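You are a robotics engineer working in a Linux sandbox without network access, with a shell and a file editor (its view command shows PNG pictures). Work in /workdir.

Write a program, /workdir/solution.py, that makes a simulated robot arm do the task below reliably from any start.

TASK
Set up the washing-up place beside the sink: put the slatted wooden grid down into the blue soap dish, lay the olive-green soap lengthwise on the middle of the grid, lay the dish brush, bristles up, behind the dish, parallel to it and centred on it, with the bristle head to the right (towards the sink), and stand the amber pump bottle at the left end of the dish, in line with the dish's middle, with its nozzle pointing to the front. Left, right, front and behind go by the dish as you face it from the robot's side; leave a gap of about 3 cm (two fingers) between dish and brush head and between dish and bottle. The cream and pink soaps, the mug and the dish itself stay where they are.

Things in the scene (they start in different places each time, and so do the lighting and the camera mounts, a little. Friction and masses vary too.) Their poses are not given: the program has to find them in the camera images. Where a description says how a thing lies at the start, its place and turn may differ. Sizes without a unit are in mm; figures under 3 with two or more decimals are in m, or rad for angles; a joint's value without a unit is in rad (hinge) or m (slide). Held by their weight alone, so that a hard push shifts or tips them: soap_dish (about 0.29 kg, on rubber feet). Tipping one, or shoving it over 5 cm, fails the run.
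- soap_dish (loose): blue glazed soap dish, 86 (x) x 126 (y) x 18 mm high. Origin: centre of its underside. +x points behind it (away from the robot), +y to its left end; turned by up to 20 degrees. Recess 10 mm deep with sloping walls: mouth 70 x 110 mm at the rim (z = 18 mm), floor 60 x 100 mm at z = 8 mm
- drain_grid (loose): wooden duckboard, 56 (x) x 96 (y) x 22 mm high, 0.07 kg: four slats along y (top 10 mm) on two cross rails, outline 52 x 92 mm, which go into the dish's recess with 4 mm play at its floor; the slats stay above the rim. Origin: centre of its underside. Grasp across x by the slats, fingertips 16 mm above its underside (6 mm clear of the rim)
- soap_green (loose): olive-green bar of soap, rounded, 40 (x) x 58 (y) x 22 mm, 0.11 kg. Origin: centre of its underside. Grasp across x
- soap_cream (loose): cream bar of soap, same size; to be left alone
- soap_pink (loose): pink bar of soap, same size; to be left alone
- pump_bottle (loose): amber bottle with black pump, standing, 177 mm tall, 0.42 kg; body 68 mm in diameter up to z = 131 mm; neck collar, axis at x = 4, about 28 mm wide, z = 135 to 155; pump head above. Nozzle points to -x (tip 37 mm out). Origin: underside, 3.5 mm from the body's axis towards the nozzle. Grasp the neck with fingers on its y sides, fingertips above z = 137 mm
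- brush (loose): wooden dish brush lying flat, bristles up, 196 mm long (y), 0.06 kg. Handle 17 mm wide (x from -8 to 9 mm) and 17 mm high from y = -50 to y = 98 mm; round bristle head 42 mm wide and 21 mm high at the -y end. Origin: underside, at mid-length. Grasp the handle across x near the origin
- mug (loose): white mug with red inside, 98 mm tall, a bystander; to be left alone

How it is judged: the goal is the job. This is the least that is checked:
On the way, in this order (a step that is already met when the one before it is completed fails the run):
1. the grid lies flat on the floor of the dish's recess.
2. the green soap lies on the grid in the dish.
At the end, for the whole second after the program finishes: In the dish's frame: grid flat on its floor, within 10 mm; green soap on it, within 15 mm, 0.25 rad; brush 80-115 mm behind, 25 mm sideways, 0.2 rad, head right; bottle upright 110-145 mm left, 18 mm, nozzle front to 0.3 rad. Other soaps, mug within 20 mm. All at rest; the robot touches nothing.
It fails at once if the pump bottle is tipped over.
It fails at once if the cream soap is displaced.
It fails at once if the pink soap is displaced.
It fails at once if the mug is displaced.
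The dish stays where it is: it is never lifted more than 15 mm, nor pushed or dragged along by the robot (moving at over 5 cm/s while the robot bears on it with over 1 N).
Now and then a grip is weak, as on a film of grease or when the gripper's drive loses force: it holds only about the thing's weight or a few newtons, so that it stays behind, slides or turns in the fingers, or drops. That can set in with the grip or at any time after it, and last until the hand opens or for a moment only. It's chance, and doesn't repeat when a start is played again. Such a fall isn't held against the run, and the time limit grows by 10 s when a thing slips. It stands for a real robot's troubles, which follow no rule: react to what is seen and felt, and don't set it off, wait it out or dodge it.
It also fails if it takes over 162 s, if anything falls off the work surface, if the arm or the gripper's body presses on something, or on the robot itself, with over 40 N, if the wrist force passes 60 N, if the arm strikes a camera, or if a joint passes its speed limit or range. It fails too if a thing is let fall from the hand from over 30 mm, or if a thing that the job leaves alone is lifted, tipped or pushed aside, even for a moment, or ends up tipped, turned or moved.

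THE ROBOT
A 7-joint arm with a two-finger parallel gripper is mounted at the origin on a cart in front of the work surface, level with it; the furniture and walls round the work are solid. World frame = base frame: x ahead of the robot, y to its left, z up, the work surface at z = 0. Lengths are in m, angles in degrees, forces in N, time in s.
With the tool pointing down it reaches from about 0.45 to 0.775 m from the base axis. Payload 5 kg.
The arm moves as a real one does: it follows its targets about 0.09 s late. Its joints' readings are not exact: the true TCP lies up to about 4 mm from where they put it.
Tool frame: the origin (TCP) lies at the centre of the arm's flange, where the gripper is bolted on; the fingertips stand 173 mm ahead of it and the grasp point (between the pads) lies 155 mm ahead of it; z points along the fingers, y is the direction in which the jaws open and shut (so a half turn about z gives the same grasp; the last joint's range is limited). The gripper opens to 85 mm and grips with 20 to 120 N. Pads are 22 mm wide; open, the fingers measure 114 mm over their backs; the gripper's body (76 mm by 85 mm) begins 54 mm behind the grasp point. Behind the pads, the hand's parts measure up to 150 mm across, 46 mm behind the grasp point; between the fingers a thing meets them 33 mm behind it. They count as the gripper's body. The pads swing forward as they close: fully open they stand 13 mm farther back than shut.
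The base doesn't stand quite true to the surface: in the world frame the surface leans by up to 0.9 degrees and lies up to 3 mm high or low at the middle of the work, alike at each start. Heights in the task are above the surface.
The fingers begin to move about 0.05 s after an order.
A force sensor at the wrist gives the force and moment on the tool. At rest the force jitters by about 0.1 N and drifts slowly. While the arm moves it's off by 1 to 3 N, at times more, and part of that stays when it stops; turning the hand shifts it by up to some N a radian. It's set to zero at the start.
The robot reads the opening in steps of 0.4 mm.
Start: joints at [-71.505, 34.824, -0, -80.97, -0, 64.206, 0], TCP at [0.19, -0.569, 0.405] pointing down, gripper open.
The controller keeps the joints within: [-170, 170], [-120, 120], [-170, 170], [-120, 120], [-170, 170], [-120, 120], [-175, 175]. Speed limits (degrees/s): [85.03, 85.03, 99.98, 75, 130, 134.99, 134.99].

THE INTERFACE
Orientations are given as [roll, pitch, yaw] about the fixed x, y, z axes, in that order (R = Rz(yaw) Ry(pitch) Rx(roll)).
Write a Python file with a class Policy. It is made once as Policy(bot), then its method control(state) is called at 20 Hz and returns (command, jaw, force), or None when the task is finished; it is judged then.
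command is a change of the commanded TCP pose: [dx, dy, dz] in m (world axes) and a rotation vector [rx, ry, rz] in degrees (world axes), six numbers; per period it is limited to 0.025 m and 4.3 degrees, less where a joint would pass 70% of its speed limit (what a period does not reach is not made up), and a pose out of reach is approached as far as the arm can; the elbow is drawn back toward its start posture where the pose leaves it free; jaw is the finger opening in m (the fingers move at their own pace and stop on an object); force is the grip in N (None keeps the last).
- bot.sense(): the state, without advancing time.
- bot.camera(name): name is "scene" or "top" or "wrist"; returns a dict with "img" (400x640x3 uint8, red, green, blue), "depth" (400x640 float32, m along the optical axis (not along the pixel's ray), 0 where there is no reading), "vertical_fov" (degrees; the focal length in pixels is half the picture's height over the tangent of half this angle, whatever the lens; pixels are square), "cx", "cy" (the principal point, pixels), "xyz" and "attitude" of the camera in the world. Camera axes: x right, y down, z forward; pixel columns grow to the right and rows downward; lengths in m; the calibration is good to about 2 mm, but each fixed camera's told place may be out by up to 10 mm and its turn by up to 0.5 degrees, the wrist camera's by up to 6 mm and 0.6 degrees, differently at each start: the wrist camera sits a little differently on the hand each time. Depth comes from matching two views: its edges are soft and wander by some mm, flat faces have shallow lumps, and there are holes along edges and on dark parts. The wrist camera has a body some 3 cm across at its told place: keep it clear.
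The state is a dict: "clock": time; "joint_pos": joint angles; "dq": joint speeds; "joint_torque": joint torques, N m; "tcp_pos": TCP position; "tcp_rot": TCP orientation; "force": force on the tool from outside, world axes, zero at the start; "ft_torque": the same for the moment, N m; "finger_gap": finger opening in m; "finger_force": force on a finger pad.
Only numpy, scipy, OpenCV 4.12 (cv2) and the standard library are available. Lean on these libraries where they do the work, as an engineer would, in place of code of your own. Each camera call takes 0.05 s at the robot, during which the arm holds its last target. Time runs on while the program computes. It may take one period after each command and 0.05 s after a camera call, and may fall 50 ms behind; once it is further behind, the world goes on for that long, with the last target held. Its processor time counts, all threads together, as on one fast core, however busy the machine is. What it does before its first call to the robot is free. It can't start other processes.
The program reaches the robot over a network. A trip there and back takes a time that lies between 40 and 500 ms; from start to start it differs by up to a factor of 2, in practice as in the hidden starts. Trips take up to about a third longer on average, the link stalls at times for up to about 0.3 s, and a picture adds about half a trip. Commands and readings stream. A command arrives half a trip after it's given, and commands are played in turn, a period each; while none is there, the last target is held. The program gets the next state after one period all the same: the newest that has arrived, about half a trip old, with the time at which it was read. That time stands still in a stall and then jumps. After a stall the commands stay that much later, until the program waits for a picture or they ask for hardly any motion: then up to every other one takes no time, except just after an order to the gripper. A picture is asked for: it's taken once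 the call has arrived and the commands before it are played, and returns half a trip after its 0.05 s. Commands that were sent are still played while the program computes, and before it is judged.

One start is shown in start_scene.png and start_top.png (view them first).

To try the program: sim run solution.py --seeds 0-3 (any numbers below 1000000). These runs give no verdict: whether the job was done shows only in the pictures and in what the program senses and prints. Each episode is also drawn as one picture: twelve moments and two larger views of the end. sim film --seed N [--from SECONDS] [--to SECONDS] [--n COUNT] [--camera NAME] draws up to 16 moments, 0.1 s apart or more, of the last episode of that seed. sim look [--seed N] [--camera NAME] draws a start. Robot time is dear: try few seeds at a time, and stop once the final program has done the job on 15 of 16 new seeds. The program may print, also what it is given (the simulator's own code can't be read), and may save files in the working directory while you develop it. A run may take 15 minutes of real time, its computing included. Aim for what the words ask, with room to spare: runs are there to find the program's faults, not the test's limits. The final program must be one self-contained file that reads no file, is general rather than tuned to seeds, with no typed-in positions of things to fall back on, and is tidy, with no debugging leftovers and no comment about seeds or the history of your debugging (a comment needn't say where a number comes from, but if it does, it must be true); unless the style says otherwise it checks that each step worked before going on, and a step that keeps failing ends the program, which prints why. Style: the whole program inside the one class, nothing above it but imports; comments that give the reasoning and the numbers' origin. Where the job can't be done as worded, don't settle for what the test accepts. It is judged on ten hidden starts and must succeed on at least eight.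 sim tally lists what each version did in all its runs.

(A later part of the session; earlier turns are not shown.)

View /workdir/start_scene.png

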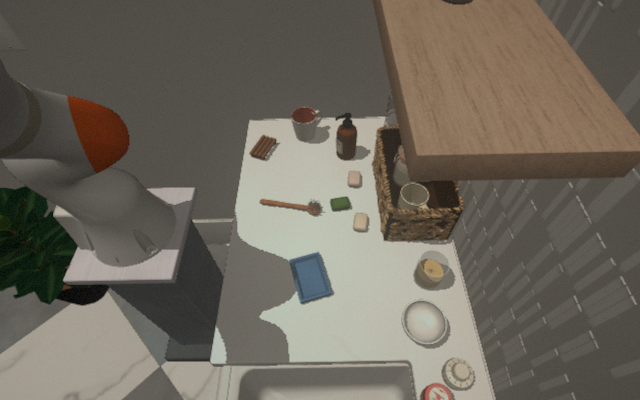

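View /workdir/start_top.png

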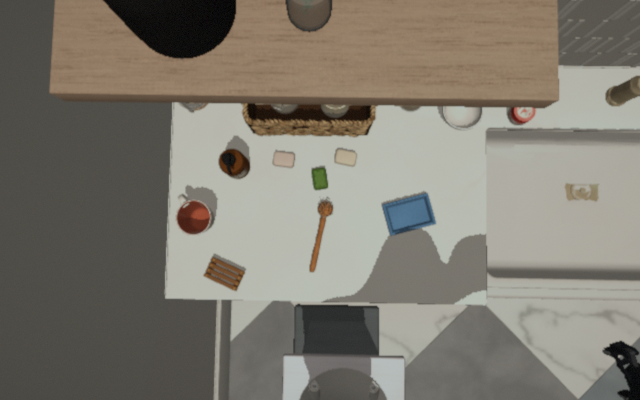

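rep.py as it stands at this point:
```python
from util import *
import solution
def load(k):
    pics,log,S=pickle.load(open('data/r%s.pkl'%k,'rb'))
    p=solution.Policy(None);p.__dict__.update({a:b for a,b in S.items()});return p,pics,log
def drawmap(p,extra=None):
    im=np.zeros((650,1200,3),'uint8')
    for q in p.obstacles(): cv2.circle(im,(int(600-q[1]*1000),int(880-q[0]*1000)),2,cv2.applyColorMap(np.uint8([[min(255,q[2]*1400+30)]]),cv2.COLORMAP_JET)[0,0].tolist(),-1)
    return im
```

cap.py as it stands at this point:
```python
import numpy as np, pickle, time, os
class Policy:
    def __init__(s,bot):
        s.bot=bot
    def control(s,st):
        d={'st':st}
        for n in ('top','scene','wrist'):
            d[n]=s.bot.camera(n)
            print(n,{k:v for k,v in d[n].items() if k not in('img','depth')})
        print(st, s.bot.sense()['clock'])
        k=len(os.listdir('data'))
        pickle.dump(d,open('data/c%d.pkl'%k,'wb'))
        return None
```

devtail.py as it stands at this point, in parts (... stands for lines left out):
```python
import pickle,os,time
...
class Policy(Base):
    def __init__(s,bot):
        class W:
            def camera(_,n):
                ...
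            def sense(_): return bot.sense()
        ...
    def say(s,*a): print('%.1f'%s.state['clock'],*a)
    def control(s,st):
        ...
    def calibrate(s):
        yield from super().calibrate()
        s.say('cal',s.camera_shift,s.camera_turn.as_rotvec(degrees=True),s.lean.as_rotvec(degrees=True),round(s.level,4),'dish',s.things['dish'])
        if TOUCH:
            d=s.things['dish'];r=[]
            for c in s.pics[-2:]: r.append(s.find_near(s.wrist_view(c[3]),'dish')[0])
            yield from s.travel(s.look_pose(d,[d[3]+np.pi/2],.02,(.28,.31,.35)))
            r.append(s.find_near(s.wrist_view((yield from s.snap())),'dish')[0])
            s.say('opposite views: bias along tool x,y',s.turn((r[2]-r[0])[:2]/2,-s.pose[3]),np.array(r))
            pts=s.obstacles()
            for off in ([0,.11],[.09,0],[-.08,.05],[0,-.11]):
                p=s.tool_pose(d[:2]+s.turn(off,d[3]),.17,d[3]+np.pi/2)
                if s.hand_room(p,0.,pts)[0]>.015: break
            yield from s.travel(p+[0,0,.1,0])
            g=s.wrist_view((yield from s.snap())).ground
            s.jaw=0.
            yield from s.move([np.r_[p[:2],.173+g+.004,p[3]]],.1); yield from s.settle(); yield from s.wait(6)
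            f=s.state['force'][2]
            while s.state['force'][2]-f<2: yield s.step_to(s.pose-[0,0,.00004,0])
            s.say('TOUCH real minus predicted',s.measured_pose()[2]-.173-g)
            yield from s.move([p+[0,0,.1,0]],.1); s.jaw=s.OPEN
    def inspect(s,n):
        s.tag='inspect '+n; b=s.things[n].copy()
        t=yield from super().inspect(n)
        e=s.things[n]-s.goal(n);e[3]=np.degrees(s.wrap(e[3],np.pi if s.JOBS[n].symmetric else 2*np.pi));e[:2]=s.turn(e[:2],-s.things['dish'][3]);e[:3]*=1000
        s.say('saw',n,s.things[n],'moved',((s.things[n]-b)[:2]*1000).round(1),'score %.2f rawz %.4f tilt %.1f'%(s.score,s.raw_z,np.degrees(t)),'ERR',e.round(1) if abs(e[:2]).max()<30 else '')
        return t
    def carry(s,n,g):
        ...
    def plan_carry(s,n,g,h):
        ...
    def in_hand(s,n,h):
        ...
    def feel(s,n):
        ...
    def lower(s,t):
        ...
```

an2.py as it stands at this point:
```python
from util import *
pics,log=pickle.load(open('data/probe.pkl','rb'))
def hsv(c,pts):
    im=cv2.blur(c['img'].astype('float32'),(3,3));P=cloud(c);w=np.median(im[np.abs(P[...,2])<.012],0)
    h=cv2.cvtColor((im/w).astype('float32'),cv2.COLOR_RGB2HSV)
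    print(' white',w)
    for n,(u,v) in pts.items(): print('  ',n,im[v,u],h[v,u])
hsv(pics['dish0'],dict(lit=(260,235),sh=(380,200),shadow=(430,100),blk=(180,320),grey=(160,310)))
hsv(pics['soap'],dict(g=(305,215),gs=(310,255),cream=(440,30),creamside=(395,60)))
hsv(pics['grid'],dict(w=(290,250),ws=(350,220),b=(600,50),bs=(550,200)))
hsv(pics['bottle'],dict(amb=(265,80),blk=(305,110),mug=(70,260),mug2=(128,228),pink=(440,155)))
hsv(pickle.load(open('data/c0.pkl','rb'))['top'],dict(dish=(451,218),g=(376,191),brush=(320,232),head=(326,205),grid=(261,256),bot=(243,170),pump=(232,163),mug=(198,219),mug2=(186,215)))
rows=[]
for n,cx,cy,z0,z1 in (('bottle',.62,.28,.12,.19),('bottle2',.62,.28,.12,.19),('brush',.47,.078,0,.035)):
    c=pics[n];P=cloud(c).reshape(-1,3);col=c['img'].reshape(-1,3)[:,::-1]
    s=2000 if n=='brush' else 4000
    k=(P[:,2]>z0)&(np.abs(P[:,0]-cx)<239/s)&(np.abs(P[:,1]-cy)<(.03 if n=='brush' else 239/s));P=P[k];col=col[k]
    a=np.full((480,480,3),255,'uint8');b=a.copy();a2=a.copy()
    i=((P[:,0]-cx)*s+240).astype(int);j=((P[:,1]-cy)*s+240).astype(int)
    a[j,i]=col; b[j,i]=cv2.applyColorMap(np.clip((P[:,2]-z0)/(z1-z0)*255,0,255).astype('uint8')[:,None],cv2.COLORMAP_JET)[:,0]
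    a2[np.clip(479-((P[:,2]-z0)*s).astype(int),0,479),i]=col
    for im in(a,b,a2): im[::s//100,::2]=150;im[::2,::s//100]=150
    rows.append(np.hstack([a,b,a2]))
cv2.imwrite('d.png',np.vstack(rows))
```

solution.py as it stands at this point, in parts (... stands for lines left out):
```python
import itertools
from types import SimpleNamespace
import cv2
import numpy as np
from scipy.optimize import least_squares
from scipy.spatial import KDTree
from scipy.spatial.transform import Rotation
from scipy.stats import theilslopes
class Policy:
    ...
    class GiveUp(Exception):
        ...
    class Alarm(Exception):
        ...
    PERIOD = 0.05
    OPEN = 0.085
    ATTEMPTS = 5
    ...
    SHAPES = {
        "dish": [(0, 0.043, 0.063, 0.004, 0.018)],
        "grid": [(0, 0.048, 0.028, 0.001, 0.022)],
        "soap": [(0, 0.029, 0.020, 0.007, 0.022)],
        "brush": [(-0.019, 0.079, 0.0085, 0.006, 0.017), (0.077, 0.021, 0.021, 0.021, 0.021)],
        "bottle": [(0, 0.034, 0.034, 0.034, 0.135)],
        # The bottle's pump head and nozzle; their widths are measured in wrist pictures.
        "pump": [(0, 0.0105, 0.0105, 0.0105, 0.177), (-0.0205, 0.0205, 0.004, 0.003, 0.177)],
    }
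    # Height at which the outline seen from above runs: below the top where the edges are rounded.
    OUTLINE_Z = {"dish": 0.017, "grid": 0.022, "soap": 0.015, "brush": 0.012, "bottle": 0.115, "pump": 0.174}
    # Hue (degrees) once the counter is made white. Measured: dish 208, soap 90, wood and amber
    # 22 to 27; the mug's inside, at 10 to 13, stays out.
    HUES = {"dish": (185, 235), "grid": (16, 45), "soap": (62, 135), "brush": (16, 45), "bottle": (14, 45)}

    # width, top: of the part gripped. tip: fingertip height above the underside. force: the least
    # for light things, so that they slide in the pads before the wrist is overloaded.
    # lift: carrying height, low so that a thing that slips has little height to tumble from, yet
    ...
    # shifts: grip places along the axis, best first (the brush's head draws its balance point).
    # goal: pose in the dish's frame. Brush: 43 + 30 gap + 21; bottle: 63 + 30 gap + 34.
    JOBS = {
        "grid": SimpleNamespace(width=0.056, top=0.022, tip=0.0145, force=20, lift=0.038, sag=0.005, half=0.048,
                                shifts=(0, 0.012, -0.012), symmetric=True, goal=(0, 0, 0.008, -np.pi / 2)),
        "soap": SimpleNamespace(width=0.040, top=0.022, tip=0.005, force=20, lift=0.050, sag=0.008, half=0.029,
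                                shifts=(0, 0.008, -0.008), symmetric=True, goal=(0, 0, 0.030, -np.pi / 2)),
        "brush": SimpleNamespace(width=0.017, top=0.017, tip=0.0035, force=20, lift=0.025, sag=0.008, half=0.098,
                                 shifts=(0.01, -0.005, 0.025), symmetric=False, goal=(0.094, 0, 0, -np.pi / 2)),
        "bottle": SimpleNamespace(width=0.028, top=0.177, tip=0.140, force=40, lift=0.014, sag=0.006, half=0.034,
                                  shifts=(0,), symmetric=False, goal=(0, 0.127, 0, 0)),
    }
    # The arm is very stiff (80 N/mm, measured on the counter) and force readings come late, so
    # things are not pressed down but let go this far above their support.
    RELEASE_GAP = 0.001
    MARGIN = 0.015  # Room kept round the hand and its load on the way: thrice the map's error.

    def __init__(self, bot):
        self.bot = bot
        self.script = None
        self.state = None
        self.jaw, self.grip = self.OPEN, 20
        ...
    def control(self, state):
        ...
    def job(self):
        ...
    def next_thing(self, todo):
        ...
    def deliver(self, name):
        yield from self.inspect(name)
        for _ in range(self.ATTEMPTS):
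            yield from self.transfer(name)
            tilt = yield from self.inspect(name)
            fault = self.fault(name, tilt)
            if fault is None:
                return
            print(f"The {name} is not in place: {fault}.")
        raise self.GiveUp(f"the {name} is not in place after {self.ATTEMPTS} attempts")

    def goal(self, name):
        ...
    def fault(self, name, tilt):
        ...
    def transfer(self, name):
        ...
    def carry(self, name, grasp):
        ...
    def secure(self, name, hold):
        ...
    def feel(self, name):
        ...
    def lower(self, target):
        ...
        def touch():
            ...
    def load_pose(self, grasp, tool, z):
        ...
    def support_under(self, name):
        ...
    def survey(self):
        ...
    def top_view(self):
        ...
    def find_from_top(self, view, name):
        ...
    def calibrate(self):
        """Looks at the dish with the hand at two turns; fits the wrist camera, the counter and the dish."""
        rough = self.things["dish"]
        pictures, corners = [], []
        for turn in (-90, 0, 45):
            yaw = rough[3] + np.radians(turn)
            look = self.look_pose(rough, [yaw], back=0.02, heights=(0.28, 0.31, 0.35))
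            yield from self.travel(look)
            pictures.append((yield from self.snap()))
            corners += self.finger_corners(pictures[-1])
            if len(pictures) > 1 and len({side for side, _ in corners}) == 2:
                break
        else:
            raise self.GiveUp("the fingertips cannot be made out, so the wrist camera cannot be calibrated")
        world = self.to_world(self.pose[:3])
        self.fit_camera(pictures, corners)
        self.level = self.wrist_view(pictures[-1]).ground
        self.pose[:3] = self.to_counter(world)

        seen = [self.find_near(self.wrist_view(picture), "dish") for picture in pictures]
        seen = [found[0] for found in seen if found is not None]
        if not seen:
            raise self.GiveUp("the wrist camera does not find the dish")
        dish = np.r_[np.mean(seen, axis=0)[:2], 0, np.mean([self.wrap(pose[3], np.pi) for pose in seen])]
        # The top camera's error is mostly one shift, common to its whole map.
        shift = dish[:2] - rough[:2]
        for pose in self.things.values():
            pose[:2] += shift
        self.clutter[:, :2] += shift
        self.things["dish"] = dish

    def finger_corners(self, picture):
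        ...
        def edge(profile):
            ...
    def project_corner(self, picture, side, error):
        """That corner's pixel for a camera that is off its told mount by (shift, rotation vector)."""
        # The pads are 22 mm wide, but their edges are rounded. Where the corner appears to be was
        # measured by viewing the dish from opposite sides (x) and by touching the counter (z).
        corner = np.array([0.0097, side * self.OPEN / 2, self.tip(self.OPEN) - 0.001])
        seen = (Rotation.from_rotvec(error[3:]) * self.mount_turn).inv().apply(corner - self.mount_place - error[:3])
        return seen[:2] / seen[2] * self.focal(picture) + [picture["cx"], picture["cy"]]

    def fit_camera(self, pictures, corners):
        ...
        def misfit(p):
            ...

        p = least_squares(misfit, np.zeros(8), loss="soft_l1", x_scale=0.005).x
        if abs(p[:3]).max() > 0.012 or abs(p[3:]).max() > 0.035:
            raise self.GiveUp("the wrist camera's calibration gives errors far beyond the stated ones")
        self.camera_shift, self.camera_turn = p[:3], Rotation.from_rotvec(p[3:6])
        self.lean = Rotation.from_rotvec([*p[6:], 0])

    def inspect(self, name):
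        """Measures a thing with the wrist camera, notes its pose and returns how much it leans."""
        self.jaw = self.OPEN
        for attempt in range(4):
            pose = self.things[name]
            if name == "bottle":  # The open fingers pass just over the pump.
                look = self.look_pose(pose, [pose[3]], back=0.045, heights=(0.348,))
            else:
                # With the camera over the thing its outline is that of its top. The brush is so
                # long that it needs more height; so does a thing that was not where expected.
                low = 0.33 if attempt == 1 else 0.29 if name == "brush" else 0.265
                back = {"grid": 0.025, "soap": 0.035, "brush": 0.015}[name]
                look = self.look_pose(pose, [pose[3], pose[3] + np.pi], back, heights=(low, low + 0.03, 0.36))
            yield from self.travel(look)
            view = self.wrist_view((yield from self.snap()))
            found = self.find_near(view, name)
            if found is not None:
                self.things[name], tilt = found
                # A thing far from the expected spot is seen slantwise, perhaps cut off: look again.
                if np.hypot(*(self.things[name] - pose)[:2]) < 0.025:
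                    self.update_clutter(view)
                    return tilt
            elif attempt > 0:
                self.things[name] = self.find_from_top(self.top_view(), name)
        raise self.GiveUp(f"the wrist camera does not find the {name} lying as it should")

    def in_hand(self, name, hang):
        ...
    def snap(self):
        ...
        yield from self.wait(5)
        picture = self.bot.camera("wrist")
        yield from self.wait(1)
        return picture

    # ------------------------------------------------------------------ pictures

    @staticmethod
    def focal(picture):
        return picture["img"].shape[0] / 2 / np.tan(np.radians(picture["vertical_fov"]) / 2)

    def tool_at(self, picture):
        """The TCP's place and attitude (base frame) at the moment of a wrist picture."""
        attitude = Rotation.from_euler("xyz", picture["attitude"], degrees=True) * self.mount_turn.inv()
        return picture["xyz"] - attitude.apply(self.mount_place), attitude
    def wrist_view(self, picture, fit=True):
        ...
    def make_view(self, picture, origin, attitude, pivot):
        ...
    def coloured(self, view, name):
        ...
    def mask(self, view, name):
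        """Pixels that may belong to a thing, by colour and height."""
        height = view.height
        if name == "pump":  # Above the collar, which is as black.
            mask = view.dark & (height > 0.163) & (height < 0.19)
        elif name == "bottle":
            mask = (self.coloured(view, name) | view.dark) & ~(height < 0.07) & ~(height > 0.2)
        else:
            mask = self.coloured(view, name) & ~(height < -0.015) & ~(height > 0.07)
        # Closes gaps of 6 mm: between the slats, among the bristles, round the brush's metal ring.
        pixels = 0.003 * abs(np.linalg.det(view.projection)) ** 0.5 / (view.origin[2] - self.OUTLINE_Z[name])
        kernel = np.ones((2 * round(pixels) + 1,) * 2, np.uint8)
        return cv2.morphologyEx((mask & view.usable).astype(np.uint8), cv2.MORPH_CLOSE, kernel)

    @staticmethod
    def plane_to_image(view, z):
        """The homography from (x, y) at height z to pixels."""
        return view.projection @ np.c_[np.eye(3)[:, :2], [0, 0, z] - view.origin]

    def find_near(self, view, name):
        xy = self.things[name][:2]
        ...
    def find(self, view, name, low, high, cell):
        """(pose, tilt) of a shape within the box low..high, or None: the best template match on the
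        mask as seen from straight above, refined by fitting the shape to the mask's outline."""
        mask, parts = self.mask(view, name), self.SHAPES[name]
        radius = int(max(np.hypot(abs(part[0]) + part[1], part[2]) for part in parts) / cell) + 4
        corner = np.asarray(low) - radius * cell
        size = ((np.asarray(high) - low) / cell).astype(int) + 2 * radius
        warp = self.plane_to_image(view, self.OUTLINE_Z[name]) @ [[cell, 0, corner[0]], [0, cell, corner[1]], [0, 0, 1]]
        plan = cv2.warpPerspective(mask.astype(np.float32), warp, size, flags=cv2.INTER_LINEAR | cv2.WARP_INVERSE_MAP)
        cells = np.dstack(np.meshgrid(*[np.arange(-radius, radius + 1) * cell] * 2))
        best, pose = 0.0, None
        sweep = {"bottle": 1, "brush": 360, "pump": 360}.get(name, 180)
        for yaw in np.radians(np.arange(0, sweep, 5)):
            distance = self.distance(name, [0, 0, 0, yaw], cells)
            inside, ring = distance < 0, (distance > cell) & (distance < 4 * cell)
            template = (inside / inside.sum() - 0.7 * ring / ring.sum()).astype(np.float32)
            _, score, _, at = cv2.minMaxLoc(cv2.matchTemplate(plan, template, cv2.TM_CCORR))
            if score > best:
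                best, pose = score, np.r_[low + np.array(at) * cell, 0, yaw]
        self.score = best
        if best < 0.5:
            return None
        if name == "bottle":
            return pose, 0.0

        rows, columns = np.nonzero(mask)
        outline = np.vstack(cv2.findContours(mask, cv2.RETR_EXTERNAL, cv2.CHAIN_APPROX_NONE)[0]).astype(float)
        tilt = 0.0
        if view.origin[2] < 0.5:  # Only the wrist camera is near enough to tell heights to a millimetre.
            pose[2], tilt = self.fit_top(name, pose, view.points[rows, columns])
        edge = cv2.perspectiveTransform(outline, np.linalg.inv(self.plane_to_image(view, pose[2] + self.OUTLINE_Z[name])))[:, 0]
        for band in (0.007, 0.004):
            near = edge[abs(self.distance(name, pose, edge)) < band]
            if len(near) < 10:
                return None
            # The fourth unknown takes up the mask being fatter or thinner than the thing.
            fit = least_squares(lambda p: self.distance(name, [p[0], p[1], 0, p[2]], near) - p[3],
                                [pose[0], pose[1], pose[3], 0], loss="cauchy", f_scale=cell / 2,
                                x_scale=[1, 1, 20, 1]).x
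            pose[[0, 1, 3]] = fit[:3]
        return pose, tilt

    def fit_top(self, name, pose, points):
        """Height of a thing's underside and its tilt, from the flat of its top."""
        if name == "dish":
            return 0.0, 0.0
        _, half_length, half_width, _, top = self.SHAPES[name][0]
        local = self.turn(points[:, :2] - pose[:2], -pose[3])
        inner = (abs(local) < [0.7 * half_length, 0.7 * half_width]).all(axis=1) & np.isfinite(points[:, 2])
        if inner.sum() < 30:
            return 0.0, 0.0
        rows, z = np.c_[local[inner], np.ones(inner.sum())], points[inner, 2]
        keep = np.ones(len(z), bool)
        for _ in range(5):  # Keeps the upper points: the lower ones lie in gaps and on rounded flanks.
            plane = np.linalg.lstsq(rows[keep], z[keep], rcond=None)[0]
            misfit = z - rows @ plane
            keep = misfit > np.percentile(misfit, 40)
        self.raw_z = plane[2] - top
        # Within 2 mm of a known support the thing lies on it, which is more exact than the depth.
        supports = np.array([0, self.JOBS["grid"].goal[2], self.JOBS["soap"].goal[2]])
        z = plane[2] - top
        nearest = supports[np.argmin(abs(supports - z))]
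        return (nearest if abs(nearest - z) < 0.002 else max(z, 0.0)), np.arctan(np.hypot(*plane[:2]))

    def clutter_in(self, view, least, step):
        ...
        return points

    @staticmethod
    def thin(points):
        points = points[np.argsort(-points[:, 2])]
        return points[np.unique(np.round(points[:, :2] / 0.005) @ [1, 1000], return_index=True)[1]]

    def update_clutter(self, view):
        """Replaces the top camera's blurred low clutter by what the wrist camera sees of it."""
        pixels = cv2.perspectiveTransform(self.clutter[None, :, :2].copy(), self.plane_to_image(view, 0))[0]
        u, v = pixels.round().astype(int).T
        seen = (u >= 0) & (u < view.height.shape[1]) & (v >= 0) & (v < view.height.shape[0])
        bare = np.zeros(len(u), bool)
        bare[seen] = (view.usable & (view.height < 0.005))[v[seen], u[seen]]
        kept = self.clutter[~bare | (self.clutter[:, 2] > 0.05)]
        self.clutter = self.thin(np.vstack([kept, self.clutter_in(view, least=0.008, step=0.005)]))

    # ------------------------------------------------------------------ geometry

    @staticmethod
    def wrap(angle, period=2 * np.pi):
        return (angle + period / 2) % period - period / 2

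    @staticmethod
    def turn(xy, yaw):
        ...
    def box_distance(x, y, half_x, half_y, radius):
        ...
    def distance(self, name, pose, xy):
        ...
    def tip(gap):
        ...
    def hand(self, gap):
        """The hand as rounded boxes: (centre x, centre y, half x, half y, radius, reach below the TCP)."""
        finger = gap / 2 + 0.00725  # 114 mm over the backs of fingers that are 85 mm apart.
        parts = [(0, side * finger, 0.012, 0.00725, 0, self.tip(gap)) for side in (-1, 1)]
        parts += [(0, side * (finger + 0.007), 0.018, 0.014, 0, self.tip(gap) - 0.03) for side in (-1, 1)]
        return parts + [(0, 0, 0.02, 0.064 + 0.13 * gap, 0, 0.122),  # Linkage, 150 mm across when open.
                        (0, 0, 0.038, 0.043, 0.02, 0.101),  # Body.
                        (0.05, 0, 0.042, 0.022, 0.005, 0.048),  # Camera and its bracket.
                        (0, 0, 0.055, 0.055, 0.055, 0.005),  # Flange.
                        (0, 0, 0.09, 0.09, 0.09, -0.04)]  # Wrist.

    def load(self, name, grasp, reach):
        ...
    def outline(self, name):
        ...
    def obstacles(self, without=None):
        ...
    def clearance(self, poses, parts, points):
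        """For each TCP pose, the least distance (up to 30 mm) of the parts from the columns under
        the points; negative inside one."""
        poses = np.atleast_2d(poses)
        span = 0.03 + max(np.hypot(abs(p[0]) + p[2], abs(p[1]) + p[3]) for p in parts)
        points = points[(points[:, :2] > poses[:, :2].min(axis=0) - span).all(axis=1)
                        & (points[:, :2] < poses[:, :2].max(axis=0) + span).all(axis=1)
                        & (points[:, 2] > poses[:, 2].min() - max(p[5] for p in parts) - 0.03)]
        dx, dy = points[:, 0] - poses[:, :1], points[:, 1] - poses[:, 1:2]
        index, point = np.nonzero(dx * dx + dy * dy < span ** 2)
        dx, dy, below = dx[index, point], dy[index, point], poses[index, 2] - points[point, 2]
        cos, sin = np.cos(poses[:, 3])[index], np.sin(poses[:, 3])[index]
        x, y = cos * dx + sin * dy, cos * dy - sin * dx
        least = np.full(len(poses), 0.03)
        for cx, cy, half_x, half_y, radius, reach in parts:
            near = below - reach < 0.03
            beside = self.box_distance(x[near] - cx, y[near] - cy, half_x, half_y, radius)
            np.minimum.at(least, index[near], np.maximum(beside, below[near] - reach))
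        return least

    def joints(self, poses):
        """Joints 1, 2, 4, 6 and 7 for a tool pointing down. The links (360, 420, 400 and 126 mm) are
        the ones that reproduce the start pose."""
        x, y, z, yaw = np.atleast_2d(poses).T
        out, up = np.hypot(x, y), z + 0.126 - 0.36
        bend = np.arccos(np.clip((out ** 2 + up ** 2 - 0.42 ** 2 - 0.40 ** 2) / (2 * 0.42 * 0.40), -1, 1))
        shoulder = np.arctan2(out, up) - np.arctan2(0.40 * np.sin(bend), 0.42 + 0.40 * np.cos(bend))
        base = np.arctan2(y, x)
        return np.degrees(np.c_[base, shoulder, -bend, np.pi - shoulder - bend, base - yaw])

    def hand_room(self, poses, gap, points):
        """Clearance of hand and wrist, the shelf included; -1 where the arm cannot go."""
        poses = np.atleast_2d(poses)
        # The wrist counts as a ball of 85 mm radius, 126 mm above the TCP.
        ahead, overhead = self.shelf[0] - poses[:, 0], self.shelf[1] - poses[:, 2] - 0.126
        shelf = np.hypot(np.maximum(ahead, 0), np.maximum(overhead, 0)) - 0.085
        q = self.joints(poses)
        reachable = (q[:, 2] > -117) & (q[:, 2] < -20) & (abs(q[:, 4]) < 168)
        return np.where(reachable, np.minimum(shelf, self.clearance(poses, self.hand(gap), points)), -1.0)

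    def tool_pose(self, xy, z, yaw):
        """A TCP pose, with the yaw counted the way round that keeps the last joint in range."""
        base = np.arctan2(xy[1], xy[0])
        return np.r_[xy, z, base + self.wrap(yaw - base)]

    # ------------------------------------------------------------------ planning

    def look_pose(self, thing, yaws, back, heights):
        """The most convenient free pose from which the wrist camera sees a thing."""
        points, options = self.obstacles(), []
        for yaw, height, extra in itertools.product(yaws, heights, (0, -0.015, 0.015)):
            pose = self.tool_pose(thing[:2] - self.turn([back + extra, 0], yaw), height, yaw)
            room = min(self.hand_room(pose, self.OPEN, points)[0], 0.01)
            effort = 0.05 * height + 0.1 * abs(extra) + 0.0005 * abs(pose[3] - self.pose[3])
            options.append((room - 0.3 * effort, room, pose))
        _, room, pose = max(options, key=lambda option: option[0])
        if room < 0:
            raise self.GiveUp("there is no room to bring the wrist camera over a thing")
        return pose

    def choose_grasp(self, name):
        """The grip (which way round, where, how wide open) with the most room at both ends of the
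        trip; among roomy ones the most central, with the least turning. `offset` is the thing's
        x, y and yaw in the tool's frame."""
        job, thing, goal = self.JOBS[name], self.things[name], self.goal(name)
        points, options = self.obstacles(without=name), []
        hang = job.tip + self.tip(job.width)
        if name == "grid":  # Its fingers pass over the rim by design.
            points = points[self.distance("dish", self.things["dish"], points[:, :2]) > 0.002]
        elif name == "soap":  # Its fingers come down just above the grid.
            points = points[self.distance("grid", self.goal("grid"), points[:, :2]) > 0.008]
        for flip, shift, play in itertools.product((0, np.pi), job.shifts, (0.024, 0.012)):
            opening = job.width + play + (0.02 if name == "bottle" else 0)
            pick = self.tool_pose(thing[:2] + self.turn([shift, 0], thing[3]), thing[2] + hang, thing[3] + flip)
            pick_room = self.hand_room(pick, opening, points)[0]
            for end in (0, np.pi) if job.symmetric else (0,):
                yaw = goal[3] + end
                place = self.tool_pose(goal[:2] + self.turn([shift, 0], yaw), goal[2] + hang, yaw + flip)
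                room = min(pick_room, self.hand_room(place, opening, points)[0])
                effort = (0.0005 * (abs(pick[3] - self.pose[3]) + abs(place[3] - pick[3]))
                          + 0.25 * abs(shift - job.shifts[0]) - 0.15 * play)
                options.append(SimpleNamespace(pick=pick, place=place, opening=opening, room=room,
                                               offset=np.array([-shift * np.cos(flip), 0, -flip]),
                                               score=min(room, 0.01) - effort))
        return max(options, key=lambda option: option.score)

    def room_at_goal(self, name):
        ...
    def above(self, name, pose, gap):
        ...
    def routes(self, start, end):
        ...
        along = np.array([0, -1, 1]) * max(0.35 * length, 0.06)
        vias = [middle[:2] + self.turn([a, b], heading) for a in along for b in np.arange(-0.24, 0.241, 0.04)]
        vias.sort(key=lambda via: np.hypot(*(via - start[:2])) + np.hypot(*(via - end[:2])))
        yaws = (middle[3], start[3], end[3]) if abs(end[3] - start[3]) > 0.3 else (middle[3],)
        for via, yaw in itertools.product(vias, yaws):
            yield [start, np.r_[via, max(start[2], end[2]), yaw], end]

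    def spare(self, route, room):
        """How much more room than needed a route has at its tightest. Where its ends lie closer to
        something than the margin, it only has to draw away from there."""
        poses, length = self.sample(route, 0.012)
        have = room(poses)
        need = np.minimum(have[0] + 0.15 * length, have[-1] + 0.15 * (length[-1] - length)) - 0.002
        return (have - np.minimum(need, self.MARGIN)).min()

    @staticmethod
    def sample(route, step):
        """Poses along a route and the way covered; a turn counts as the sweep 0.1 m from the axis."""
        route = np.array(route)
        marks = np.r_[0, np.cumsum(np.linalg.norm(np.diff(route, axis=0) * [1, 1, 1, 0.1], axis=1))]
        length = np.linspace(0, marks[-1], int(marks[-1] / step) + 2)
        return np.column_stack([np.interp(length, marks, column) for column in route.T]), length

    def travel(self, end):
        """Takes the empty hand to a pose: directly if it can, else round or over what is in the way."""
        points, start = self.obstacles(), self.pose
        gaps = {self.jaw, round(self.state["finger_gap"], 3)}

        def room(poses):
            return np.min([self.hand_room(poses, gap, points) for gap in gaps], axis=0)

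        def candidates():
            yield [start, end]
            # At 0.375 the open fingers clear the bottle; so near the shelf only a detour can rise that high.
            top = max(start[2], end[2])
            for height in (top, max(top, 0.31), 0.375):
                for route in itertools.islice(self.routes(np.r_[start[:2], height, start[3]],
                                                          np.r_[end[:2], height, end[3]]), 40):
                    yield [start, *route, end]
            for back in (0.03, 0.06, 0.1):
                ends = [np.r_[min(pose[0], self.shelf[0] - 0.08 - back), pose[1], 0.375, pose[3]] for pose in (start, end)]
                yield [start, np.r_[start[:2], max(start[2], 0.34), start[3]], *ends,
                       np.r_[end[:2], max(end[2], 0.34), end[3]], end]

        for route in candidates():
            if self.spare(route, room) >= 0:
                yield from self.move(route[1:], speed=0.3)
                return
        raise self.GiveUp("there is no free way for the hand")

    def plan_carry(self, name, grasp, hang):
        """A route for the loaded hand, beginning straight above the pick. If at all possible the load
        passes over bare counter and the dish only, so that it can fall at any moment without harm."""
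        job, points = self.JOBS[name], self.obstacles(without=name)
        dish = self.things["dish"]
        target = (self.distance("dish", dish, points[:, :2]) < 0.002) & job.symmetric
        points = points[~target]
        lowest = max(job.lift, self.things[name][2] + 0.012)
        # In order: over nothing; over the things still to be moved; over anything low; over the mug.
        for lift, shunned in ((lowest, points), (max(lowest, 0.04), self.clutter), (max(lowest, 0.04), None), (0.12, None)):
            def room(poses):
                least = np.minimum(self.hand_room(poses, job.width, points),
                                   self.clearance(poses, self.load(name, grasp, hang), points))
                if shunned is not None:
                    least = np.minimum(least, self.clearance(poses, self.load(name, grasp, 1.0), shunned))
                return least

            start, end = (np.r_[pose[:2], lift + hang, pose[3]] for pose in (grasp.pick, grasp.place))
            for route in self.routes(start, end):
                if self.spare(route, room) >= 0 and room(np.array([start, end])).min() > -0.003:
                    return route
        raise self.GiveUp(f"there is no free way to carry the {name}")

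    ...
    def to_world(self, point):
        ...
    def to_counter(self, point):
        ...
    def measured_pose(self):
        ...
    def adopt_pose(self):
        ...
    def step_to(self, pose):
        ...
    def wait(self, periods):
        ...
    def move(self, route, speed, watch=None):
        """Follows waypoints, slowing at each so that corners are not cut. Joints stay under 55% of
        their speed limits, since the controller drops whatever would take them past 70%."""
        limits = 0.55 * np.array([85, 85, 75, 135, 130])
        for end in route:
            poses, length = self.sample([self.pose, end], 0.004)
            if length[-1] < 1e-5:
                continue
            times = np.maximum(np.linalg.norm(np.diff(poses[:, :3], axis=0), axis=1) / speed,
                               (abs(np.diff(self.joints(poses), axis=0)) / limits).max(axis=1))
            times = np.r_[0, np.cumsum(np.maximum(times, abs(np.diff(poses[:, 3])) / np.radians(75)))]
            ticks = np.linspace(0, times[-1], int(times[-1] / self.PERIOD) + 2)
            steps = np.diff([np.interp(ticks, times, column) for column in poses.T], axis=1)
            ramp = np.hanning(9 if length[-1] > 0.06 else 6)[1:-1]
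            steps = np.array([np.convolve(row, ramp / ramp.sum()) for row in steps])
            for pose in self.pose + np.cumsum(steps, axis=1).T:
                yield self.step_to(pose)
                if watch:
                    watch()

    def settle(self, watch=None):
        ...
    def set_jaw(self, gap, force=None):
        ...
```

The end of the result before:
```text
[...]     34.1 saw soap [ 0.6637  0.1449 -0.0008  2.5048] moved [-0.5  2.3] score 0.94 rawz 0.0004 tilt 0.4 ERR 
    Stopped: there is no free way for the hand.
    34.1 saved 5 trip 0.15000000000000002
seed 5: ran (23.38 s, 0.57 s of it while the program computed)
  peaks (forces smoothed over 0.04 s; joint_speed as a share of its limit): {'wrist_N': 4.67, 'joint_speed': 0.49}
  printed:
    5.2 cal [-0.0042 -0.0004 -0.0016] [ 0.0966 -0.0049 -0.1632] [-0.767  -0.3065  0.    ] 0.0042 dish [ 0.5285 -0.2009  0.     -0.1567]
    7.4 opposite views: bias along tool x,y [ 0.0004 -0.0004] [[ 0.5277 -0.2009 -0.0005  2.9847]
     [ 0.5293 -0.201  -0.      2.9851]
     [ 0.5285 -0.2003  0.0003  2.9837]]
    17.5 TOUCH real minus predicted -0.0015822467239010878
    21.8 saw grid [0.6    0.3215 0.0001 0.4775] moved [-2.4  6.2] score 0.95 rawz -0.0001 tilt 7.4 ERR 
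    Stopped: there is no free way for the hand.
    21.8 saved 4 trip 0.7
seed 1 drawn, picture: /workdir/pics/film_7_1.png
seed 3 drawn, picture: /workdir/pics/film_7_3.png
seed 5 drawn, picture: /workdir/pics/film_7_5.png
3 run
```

```bash
cd /workdir; python3 -c "
from rep import *
ims=[]
for k,n in ((6,'bottle'),(5,'soap'),(4,'grid')):
    p,pics,log=load(k);im=drawmap(p);print(k,p.pose,p.shelf,p.things[n],p.joints(p.pose),p.hand_room(p.pose,.085,p.obstacles()))
    g=p.choose_grasp(n);print(g)
    e=p.above(n,g.pick,g.opening);print(e,p.hand_room(e,.085,p.obstacles()),p.hand_room(e,g.opening,p.obstacles()))
    if n=='bottle':
        for b in (.03,.045,.06):
            q=p.tool_pose(p.things[n][:2]-p.turn([b,0],p.things[n][3]),.348,p.things[n][3]);print(q,p.joints(q),p.hand_room(q,.085,p.obstacles()))
    else:
        ps,l=p.sample([p.pose,e],.012);print(p.hand_room(ps,.085,p.obstacles()))
    for q in (p.pose,e):
        for cx,cy,hx,hy,r,z in p.hand(.085)[:7]:
            c=q[:2]+p.turn(np.array([[cx-hx,cy-hy],[cx+hx,cy-hy],[cx+hx,cy+hy],[cx-hx,cy+hy]]),q[3]);cv2.polylines(im,[np.c_[600-c[:,1]*1000,880-c[:,0]*1000].astype('int32')],True,(255,255,255) if q is e else (120,120,120))
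    w=np.zeros((650,640,3),'uint8');w[:400]=pics[-1][3]['img'][...,::-1]
    ims.append(np.hstack([im[:,80:900],w])[:580])
cv2.imwrite('d.png',np.vstack(ims))
"
```

View /workdir/d.png

```text
6 [ 0.4257 -0.0369  0.349   0.3065] (np.float64(0.6645911416956395), np.float64(0.5721543394272173)) [ 0.4257 -0.0369  0.      0.3065] [[  -4.9589   19.7414 -114.7408   45.5178  -22.5207]] [0.03]
namespace(pick=array([ 0.4257, -0.0369,  0.3126,  0.3065]), place=array([ 0.4257, -0.0369,  0.3126,  0.3065]), opening=0.07200000000000001, room=np.float64(0.03), offset=array([0., 0., 0.]), score=np.float64(0.013600000000000001))
[ 0.4257 -0.0369  0.349   0.3065] [0.03] [0.0255]
[ 0.3971 -0.046   0.348   0.3065] [[  -6.6062   16.8868 -119.145    43.9683  -24.168 ]] [-1.]
[ 0.3828 -0.0505  0.348   0.3065] [[  -7.5177   15.4009 -121.2592   43.3398  -25.0794]] [-1.]
[ 0.3685 -0.055   0.348   0.3065] [[  -8.4956   13.9102 -123.3301   42.7597  -26.0573]] [-1.]
5 [ 0.636   0.1634  0.265  -0.6378] (np.float64(0.6724377733872305), np.float64(0.5707113852164001)) [ 0.6637  0.1449 -0.0008  2.5048] [[ 14.4116  51.6255 -73.4278  54.9467  50.9571]] [0.03]
namespace(pick=array([0.6637, 0.1449, 0.1755, 2.5048]), place=array([ 0.4296, -0.1341,  0.2063,  1.6193]), opening=0.064, room=np.float64(0.012901853743314415), offset=array([0., 0., 0.]), score=np.float64(0.011585964319084685))
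[0.6637 0.1449 0.2    2.5048] [0.0112] [0.012]
[ 0.03    0.03    0.03    0.03    0.03    0.03    0.03    0.03    0.03    0.03    0.03    0.0287  0.0213  0.0157  0.0093  0.0044  0.0006  0.0013
  0.001  -0.0002 -0.0023 -0.002  -0.0026 -0.0016  0.0031  0.0043  0.0072  0.0112]
4 [0.5803 0.3037 0.295  0.4819] (np.float64(0.670222138772892), np.float64(0.569649151839577)) [0.6    0.3215 0.0001 0.4775] [[ 27.6299  49.0461 -73.3469  57.607    0.0211]] [0.03]
namespace(pick=array([0.6107, 0.327 , 0.1833, 0.4775]), place=array([ 0.5304, -0.1891,  0.1912,  1.4141]), opening=0.08, room=np.float64(0.0006173120010183053), offset=array([-0.012,  0.   ,  0.   ]), score=np.float64(0.0007468721602807552))
[0.6107 0.327  0.1961 0.4775] [-0.] [0.0006]
[ 0.03    0.024   0.013   0.0041  0.0034  0.0055 -0.0007 -0.0017 -0.0019 -0.    ]
```

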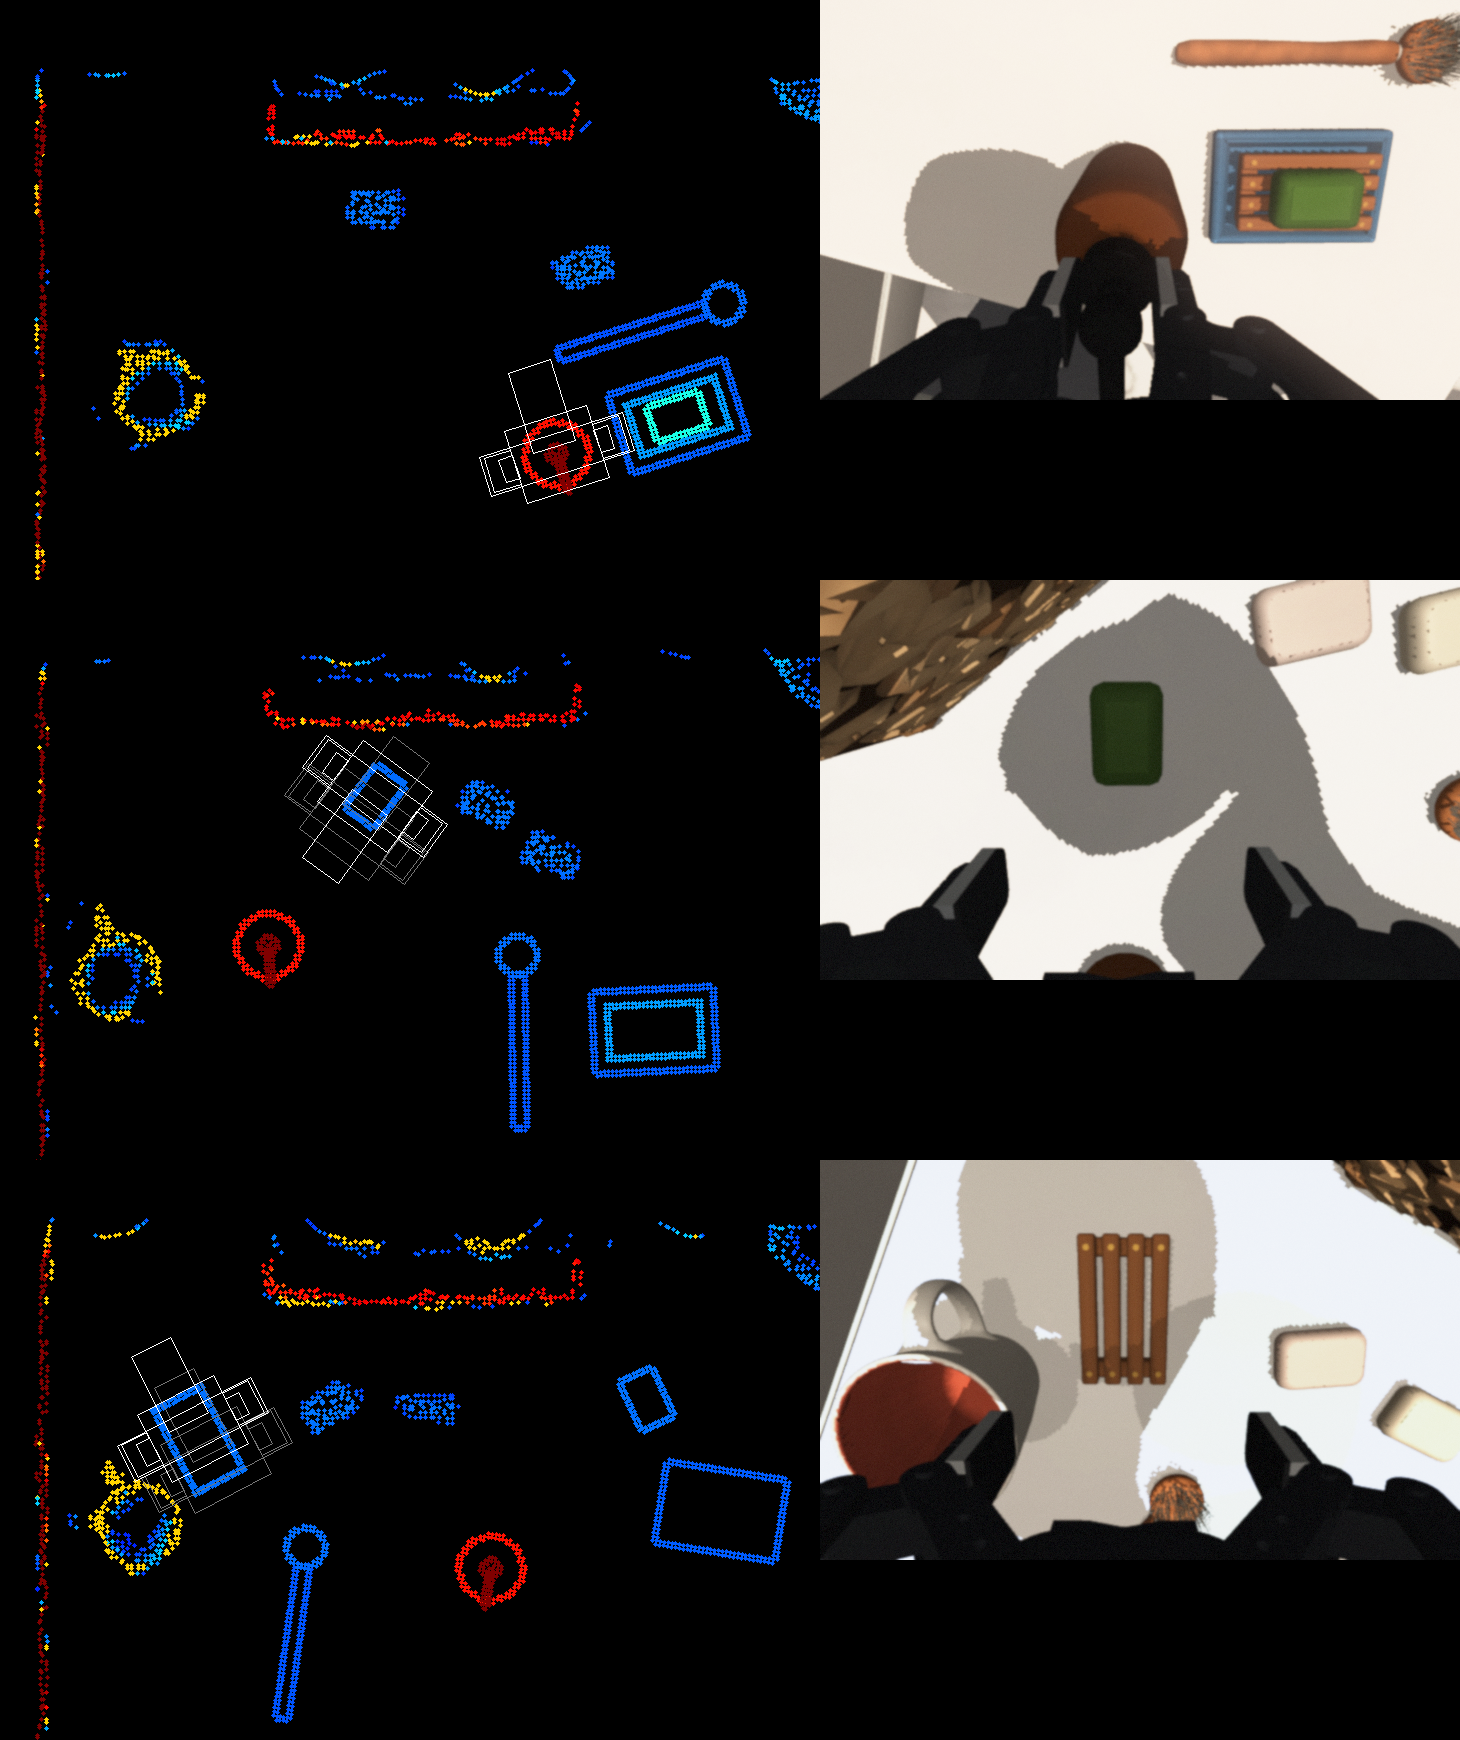

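```bash
cd /workdir; python3 - <<'E'
s=open('solution.py').read()
def rep(a,b):
    global s
    assert s.count(a)==1,a
    s=s.replace(a,b)
def between(a,b,new):
    global s
    i=s.index(a);j=s.index(b,i);s=s[:i]+new+s[j:]
rep("self.tip(self.OPEN) - 0.001])","self.tip(self.OPEN) - 0.0005])")
rep("tip=0.0035","tip=0.004")
rep('''    # Height at which the outline seen from above runs: below the top where the edges are rounded.
    OUTLINE_Z = {"dish": 0.017, "grid": 0.022, "soap": 0.015, "brush": 0.012, "bottle": 0.115, "pump": 0.174}
''','''    # Height at which the outline runs as the wrist camera sees it from straight above: below the
    # top where the edges are rounded.
    OUTLINE_Z = {"dish": 0.017, "grid": 0.022, "soap": 0.015, "brush": 0.012, "pump": 0.174}
''')
rep("(view.origin[2] - self.OUTLINE_Z[name])","(view.origin[2] - self.SHAPES[name][0][4])")
rep('''        mask, parts = self.mask(view, name), self.SHAPES[name]
''','''        mask, parts = self.mask(view, name), self.SHAPES[name]
        close = view.origin[2] < 0.5
        # The top camera sees a flank too, which centres the outline at half the height, or at two
        # thirds for the bottle, whose foot is masked out.
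        outline_z = self.OUTLINE_Z[name] if close else parts[0][4] * (0.67 if name == "bottle" else 0.5)
''')
rep("warp = self.plane_to_image(view, self.OUTLINE_Z[name])","warp = self.plane_to_image(view, outline_z)")
rep("if view.origin[2] < 0.5:  # Only","if close:  # Only")
rep("pose[2] + self.OUTLINE_Z[name])","pose[2] + outline_z)")
between("        inner = (abs(local)","        self.raw_z","""        # One height for each of 4 x 2 patches, from its upper points: the lower lie in gaps or on flanks.
        patch, samples = np.array([0.2 * half_length, 0.4 * half_width]), []
        for centre in itertools.product((-3, -1, 1, 3), (-1, 1)):
            z = points[(abs(local - centre * patch) < patch).all(axis=1) & np.isfinite(points[:, 2]), 2]
            if len(z) > 10:
                samples.append([*(centre * patch), 1, np.percentile(z, 80)])
        if len(samples) < 5:
            return 0.0, 0.0
        plane = np.linalg.lstsq(np.array(samples)[:, :3], np.array(samples)[:, 3], rcond=None)[0]
""")
between("    def update_clutter","    # ------------------------------------------------------------------ geometry",'''    def update_clutter(self, view):
        """Drops the clutter that the wrist camera looks right through and adds what it sees."""
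        free = np.ones(len(self.clutter), bool)
        for share in (0.3, 0.6, 0.85):
            probes = self.clutter * [1, 1, share]
            rays = (probes - view.origin) @ view.projection.T
            u, v = (rays[:, :2] / np.maximum(rays[:, 2:], 1e-3)).round().astype(int).T
            free &= (u >= 0) & (u < view.height.shape[1]) & (v >= 0) & (v < view.height.shape[0])
            at = v[free], u[free]
            free[free] = view.usable[at] & (view.height[at] < probes[free, 2] - 0.002)
        self.clutter = self.thin(np.vstack([self.clutter[~free], self.clutter_in(view, least=0.008, step=0.005)]))

''')
rep("""        return parts + [(0, 0, 0.02, 0.064 + 0.13 * gap, 0, 0.122),  # Linkage, 150 mm across when open.
""","""        return parts + [(0, 0, 0.018, 0.064 + 0.13 * gap, 0.004, 0.122),  # Linkage, 150 mm across when open.
""")
between("        x, y, z, yaw = np.atleast_2d(poses).T","        bend =","""        poses = np.atleast_2d(poses)
        x, y, z = self.to_world(poses[:, :3] + [0, 0, 0.126]).T
        out, up = np.hypot(x, y), z - 0.36
""")
rep("base - yaw])","base - poses[:, 3]])")
rep("(q[:, 2] > -117)","(q[:, 2] > -119)")
between("    def look_pose","    def choose_grasp",'''    def look_pose(self, thing, yaws, back, heights):
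        """A free pose from which the wrist camera sees a thing, with the TCP about `back` short of
        it. Yaws and heights are given in the order of preference."""
        options = list(itertools.product(enumerate(yaws), enumerate(heights), (0, -0.015, 0.015)))
        poses = [self.tool_pose(thing[:2] - self.turn([back + extra, 0], yaw), height, yaw)
                 for (_, yaw), (_, height), extra in options]
        room = self.hand_room(poses, self.OPEN, self.obstacles())
        effort = [0.001 * i + 0.0007 * j + 0.03 * abs(extra) for (i, _), (j, _), extra in options]
        best = np.argmax(np.minimum(room, 0.012) - effort)
        if room[best] < 0:
            raise self.GiveUp("there is no room to bring the wrist camera over a thing")
        return poses[best]

''')
between("    def inspect","            yield from self.travel(look)",'''    def inspect(self, name, yaw):
        """Measures a thing with the wrist camera, if possible with the hand at the given yaw; notes
        its pose and returns how much it leans."""
        self.jaw = self.OPEN
        for attempt in range(4):
            pose = self.things[name]
            # With the camera over a thing, its outline is that of its top. The brush is so long that
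            # it needs more height, as does a thing that was not where expected. The open fingers
            # pass 11 mm over the pump.
            back, low = {"grid": (0.025, 0.265), "soap": (0.035, 0.265), "brush": (0.015, 0.29), "bottle": (0.045, 0.348)}[name]
            low = max(low, 0.33) if attempt == 1 else low
            look = self.look_pose(pose, yaw + np.radians([0, 30, -30, 60, -60, 90, -90, 180]), back,
                                  heights=(low, low + 0.015, max(low + 0.03, 0.33), 0.375))
''')
rep("        yield from self.inspect(name)\n","        yield from self.inspect(name, self.choose_grasp(name).pick[3])\n")
rep("tilt = yield from self.inspect(name)","tilt = yield from self.inspect(name, self.pose[3])")
between("    def spare","    @staticmethod\n    def sample",'''    def spare(self, route, room):
        """How much more room than needed a route has at its tightest. Where its ends lie closer to
        something than the margin, it only has to draw away from there as it moves sideways."""
        poses = self.sample(route, 0.012)
        have = room(poses)
        way = np.r_[0, np.cumsum(np.linalg.norm(np.diff(poses, axis=0) * [1, 1, 0, 0.1], axis=1))]
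        need = np.minimum(have[0] + 0.1 * way, have[-1] + 0.1 * (way[-1] - way)) - 0.002
        return (have - np.clip(need, -0.002, self.MARGIN)).min()

''')
rep('''"""Poses along a route and the way covered; a turn''','''"""Evenly spaced poses along a route; a turn''')
rep("for column in route.T]), length","for column in route.T])")
rep('''            poses, length = self.sample([self.pose, end], 0.004)
            if length[-1] < 1e-5:
                continue
''','''            if np.allclose(end, self.pose, atol=1e-5):
                continue
            poses = self.sample([self.pose, end], 0.004)
''')
rep("9 if length[-1] > 0.06 else 6","9 if len(poses) > 16 else 6")
between("        def candidates():","    def plan_carry",'''        def candidates():
            yield [start, end]
            # At 0.375 the open fingers clear the bottle. Under the shelf the hand rises as far as it may.
            for height in (0.265, 0.3, 0.34, 0.375):
                ends = [np.r_[pose[:2], max(pose[2], min(height, self.ceiling(pose[0]))), pose[3]] for pose in (start, end)]
                yield [start, ends[1], end]
                yield [start, *ends, end]
            for height in (0.3, 0.375):
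                ends = [np.r_[pose[:2], max(pose[2], min(height, self.ceiling(pose[0]))), pose[3]] for pose in (start, end)]
                for route in self.routes(*ends):
                    yield [start, *route, end]
                # Out from under the shelf first, or in under it last.
                clear = [np.r_[min(pose[0], self.shelf[0] - 0.09), pose[1], height, pose[3]] for pose in (start, end)]
                yield [start, ends[0], *clear, ends[1], end]

        best, most = None, -np.inf
        for route in candidates():
            spare = self.spare(route, room)
            if spare > most:
                best, most = route, spare
            if spare >= 0:
                break
        if room(self.sample(best, 0.012)).min() < -0.002:
            raise self.GiveUp("there is no free way for the hand")
        yield from self.move(best[1:], speed=0.3)

    def ceiling(self, x):
        """The highest the TCP may go at x with the wrist the margin clear of the shelf's edge."""
        reach, ahead = self.WRIST_RADIUS + self.MARGIN, max(self.shelf[0] - x, 0)
        return self.shelf[1] - 0.126 - np.sqrt(reach ** 2 - ahead ** 2) if ahead < reach else np.inf

''')
rep("        # The wrist counts as a ball of 85 mm radius, 126 mm above the TCP.\n","")
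rep("np.maximum(overhead, 0)) - 0.085","np.maximum(overhead, 0)) - self.WRIST_RADIUS")
rep("    MARGIN = 0.015","    WRIST_RADIUS = 0.085  # The wrist counts as a ball, 126 mm above the TCP.\n    MARGIN = 0.015")
rep('''            for route in self.routes(start, end):
                if self.spare(route, room) >= 0 and room(np.array([start, end])).min() > -0.003:
                    return route
''','''            if room(np.array([start, end])).min() > -0.002:
                for route in self.routes(start, end):
                    if self.spare(route, room) >= 0:
                        return route
''')
open('solution.py','w').write(s)
s=open('devtail.py').read()
rep("def inspect(s,n):","def inspect(s,n,y):");rep("super().inspect(n)","super().inspect(n,y)")
open('devtail.py','w').write(s)
E
mkdir -p tops; cat > cap.py <<'E'
import pickle, os
class Policy:
    def __init__(s,bot): s.bot=bot
    def control(s,st):
        pickle.dump({'st':st,'top':s.bot.camera('top')},open('tops/t%d.pkl'%len(os.listdir('tops')),'wb'))
E
sim run cap.py --seeds 100-129 | tail -3
cat > mock.py <<'E'
from rep import *
import sys,time,glob
from types import SimpleNamespace as NS
W=pickle.load(open('data/c0.pkl','rb'))['wrist']
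class M(solution.Policy):
    def calibrate(s):
        r=s.things['dish']
        for t in(-90,0): yield from s.travel(s.look_pose(r,[r[3]+np.radians(t)],.02,(.28,.31,.35)))
    def snap(s):
        yield from s.wait(10); return None
    def wrist_view(s,*a,**k): return None
    def update_clutter(s,v): pass
    def find_near(s,v,n):
        q=s.things[n].copy()
        if n=='bottle' and not s.seen: q[3]=s.rng.uniform(-1.1,1.1);s.seen=1
        return q,0.
    def in_hand(s,n,h):
        yield from s.wait(10); return NS(sag=0,front=s.JOBS[n].half)
    def feel(s,n): pass
    def settle(s,w=None): yield from s.wait(4)
    def set_jaw(s,g,force=None):
        s.jaw=g;s.state['finger_gap']=g or s.JOBS[s.cur].width;s.state['finger_force']=40;yield from s.wait(12)
    def deliver(s,n):
        s.cur=n;yield from super().deliver(n)
    def plan_carry(s,n,g,h):
        r=super().plan_carry(n,g,h);s.notes.append('%s r%.0f g%.0f o%.0f L%.0f/%d'%(n[:2],g.room*1e3,min(99,s.room_at_goal(n)*1e3),(g.opening-s.JOBS[n].width)*1e3,(r[0][2]-h)*1e3,len(r)));return r
    def travel(s,e):
        s.trace=[];pts=s.obstacles();yield from super().travel(e);s.state['finger_gap']=s.jaw
        if s.trace: s.least=min(s.least,s.hand_room(np.array(s.trace),s.jaw,pts).min())
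    def step_to(s,p):
        s.trace.append(p);return super().step_to(p)
def make(k,seed=0):
    d=pickle.load(open('tops/t%d.pkl'%k,'rb'));d['wrist']=W
    p=M(NS(camera=lambda n:d[n]));p.seen=0;p.rng=np.random.default_rng(k+1000*seed);p.notes=[];p.state=dict(d['st']);p.delay=.3;p.least=1
    return p
if __name__=='__main__':
  for k in [int(a) for a in sys.argv[1:]] or range(len(glob.glob('tops/*'))):
    p=make(k);t=time.process_time();n=0;msg='ok'
    try:
        for c in p.job(): n+=1
    except p.GiveUp as e: msg='FAIL %s %s'%(getattr(p,'cur',''),e);cv2.imwrite('fail%d.png'%k,drawmap(p))
    print(k,'T%.0f cpu%.1f least%.0f'%(n/20,time.process_time()-t,p.least*1e3),p.things['dish'][[0,1,3]].round(2),'rb%.3f'%np.hypot(*p.goal('bottle')[:2]),' | '.join(p.notes),msg)
E
OMP_NUM_THREADS=1 python3 mock.py
```

```text
seed 129: ran (1.42 s)
  peaks (forces smoothed over 0.04 s; joint_speed as a share of its limit): {'wrist_N': 0.02, 'joint_speed': 0.0}
30 run
0 T62 cpu8.6 least12 [ 0.45 -0.24  0.25] rb0.431 gr r30 g99 o24 L120/3 | so r21 g99 o24 L50/2 | br r5 g51 o24 L120/3 | bo r30 g45 o44 L14/2 ok
Traceback (most recent call last):
  File "/workdir/mock.py", line 42, in <module>
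    print(k,'T%.0f cpu%.1f least%.0f'%(n/20,time.process_time()-t,p.least*1e3),p.things['dish'][[0,1,3]].round(2),'rb%.3f'%np.hypot(*p.goal('bottle')[:2]),' | '.join(p.notes),msg)
                                                                               ~~~~~~~~^^^^^^^^
KeyError: 'dish'
```

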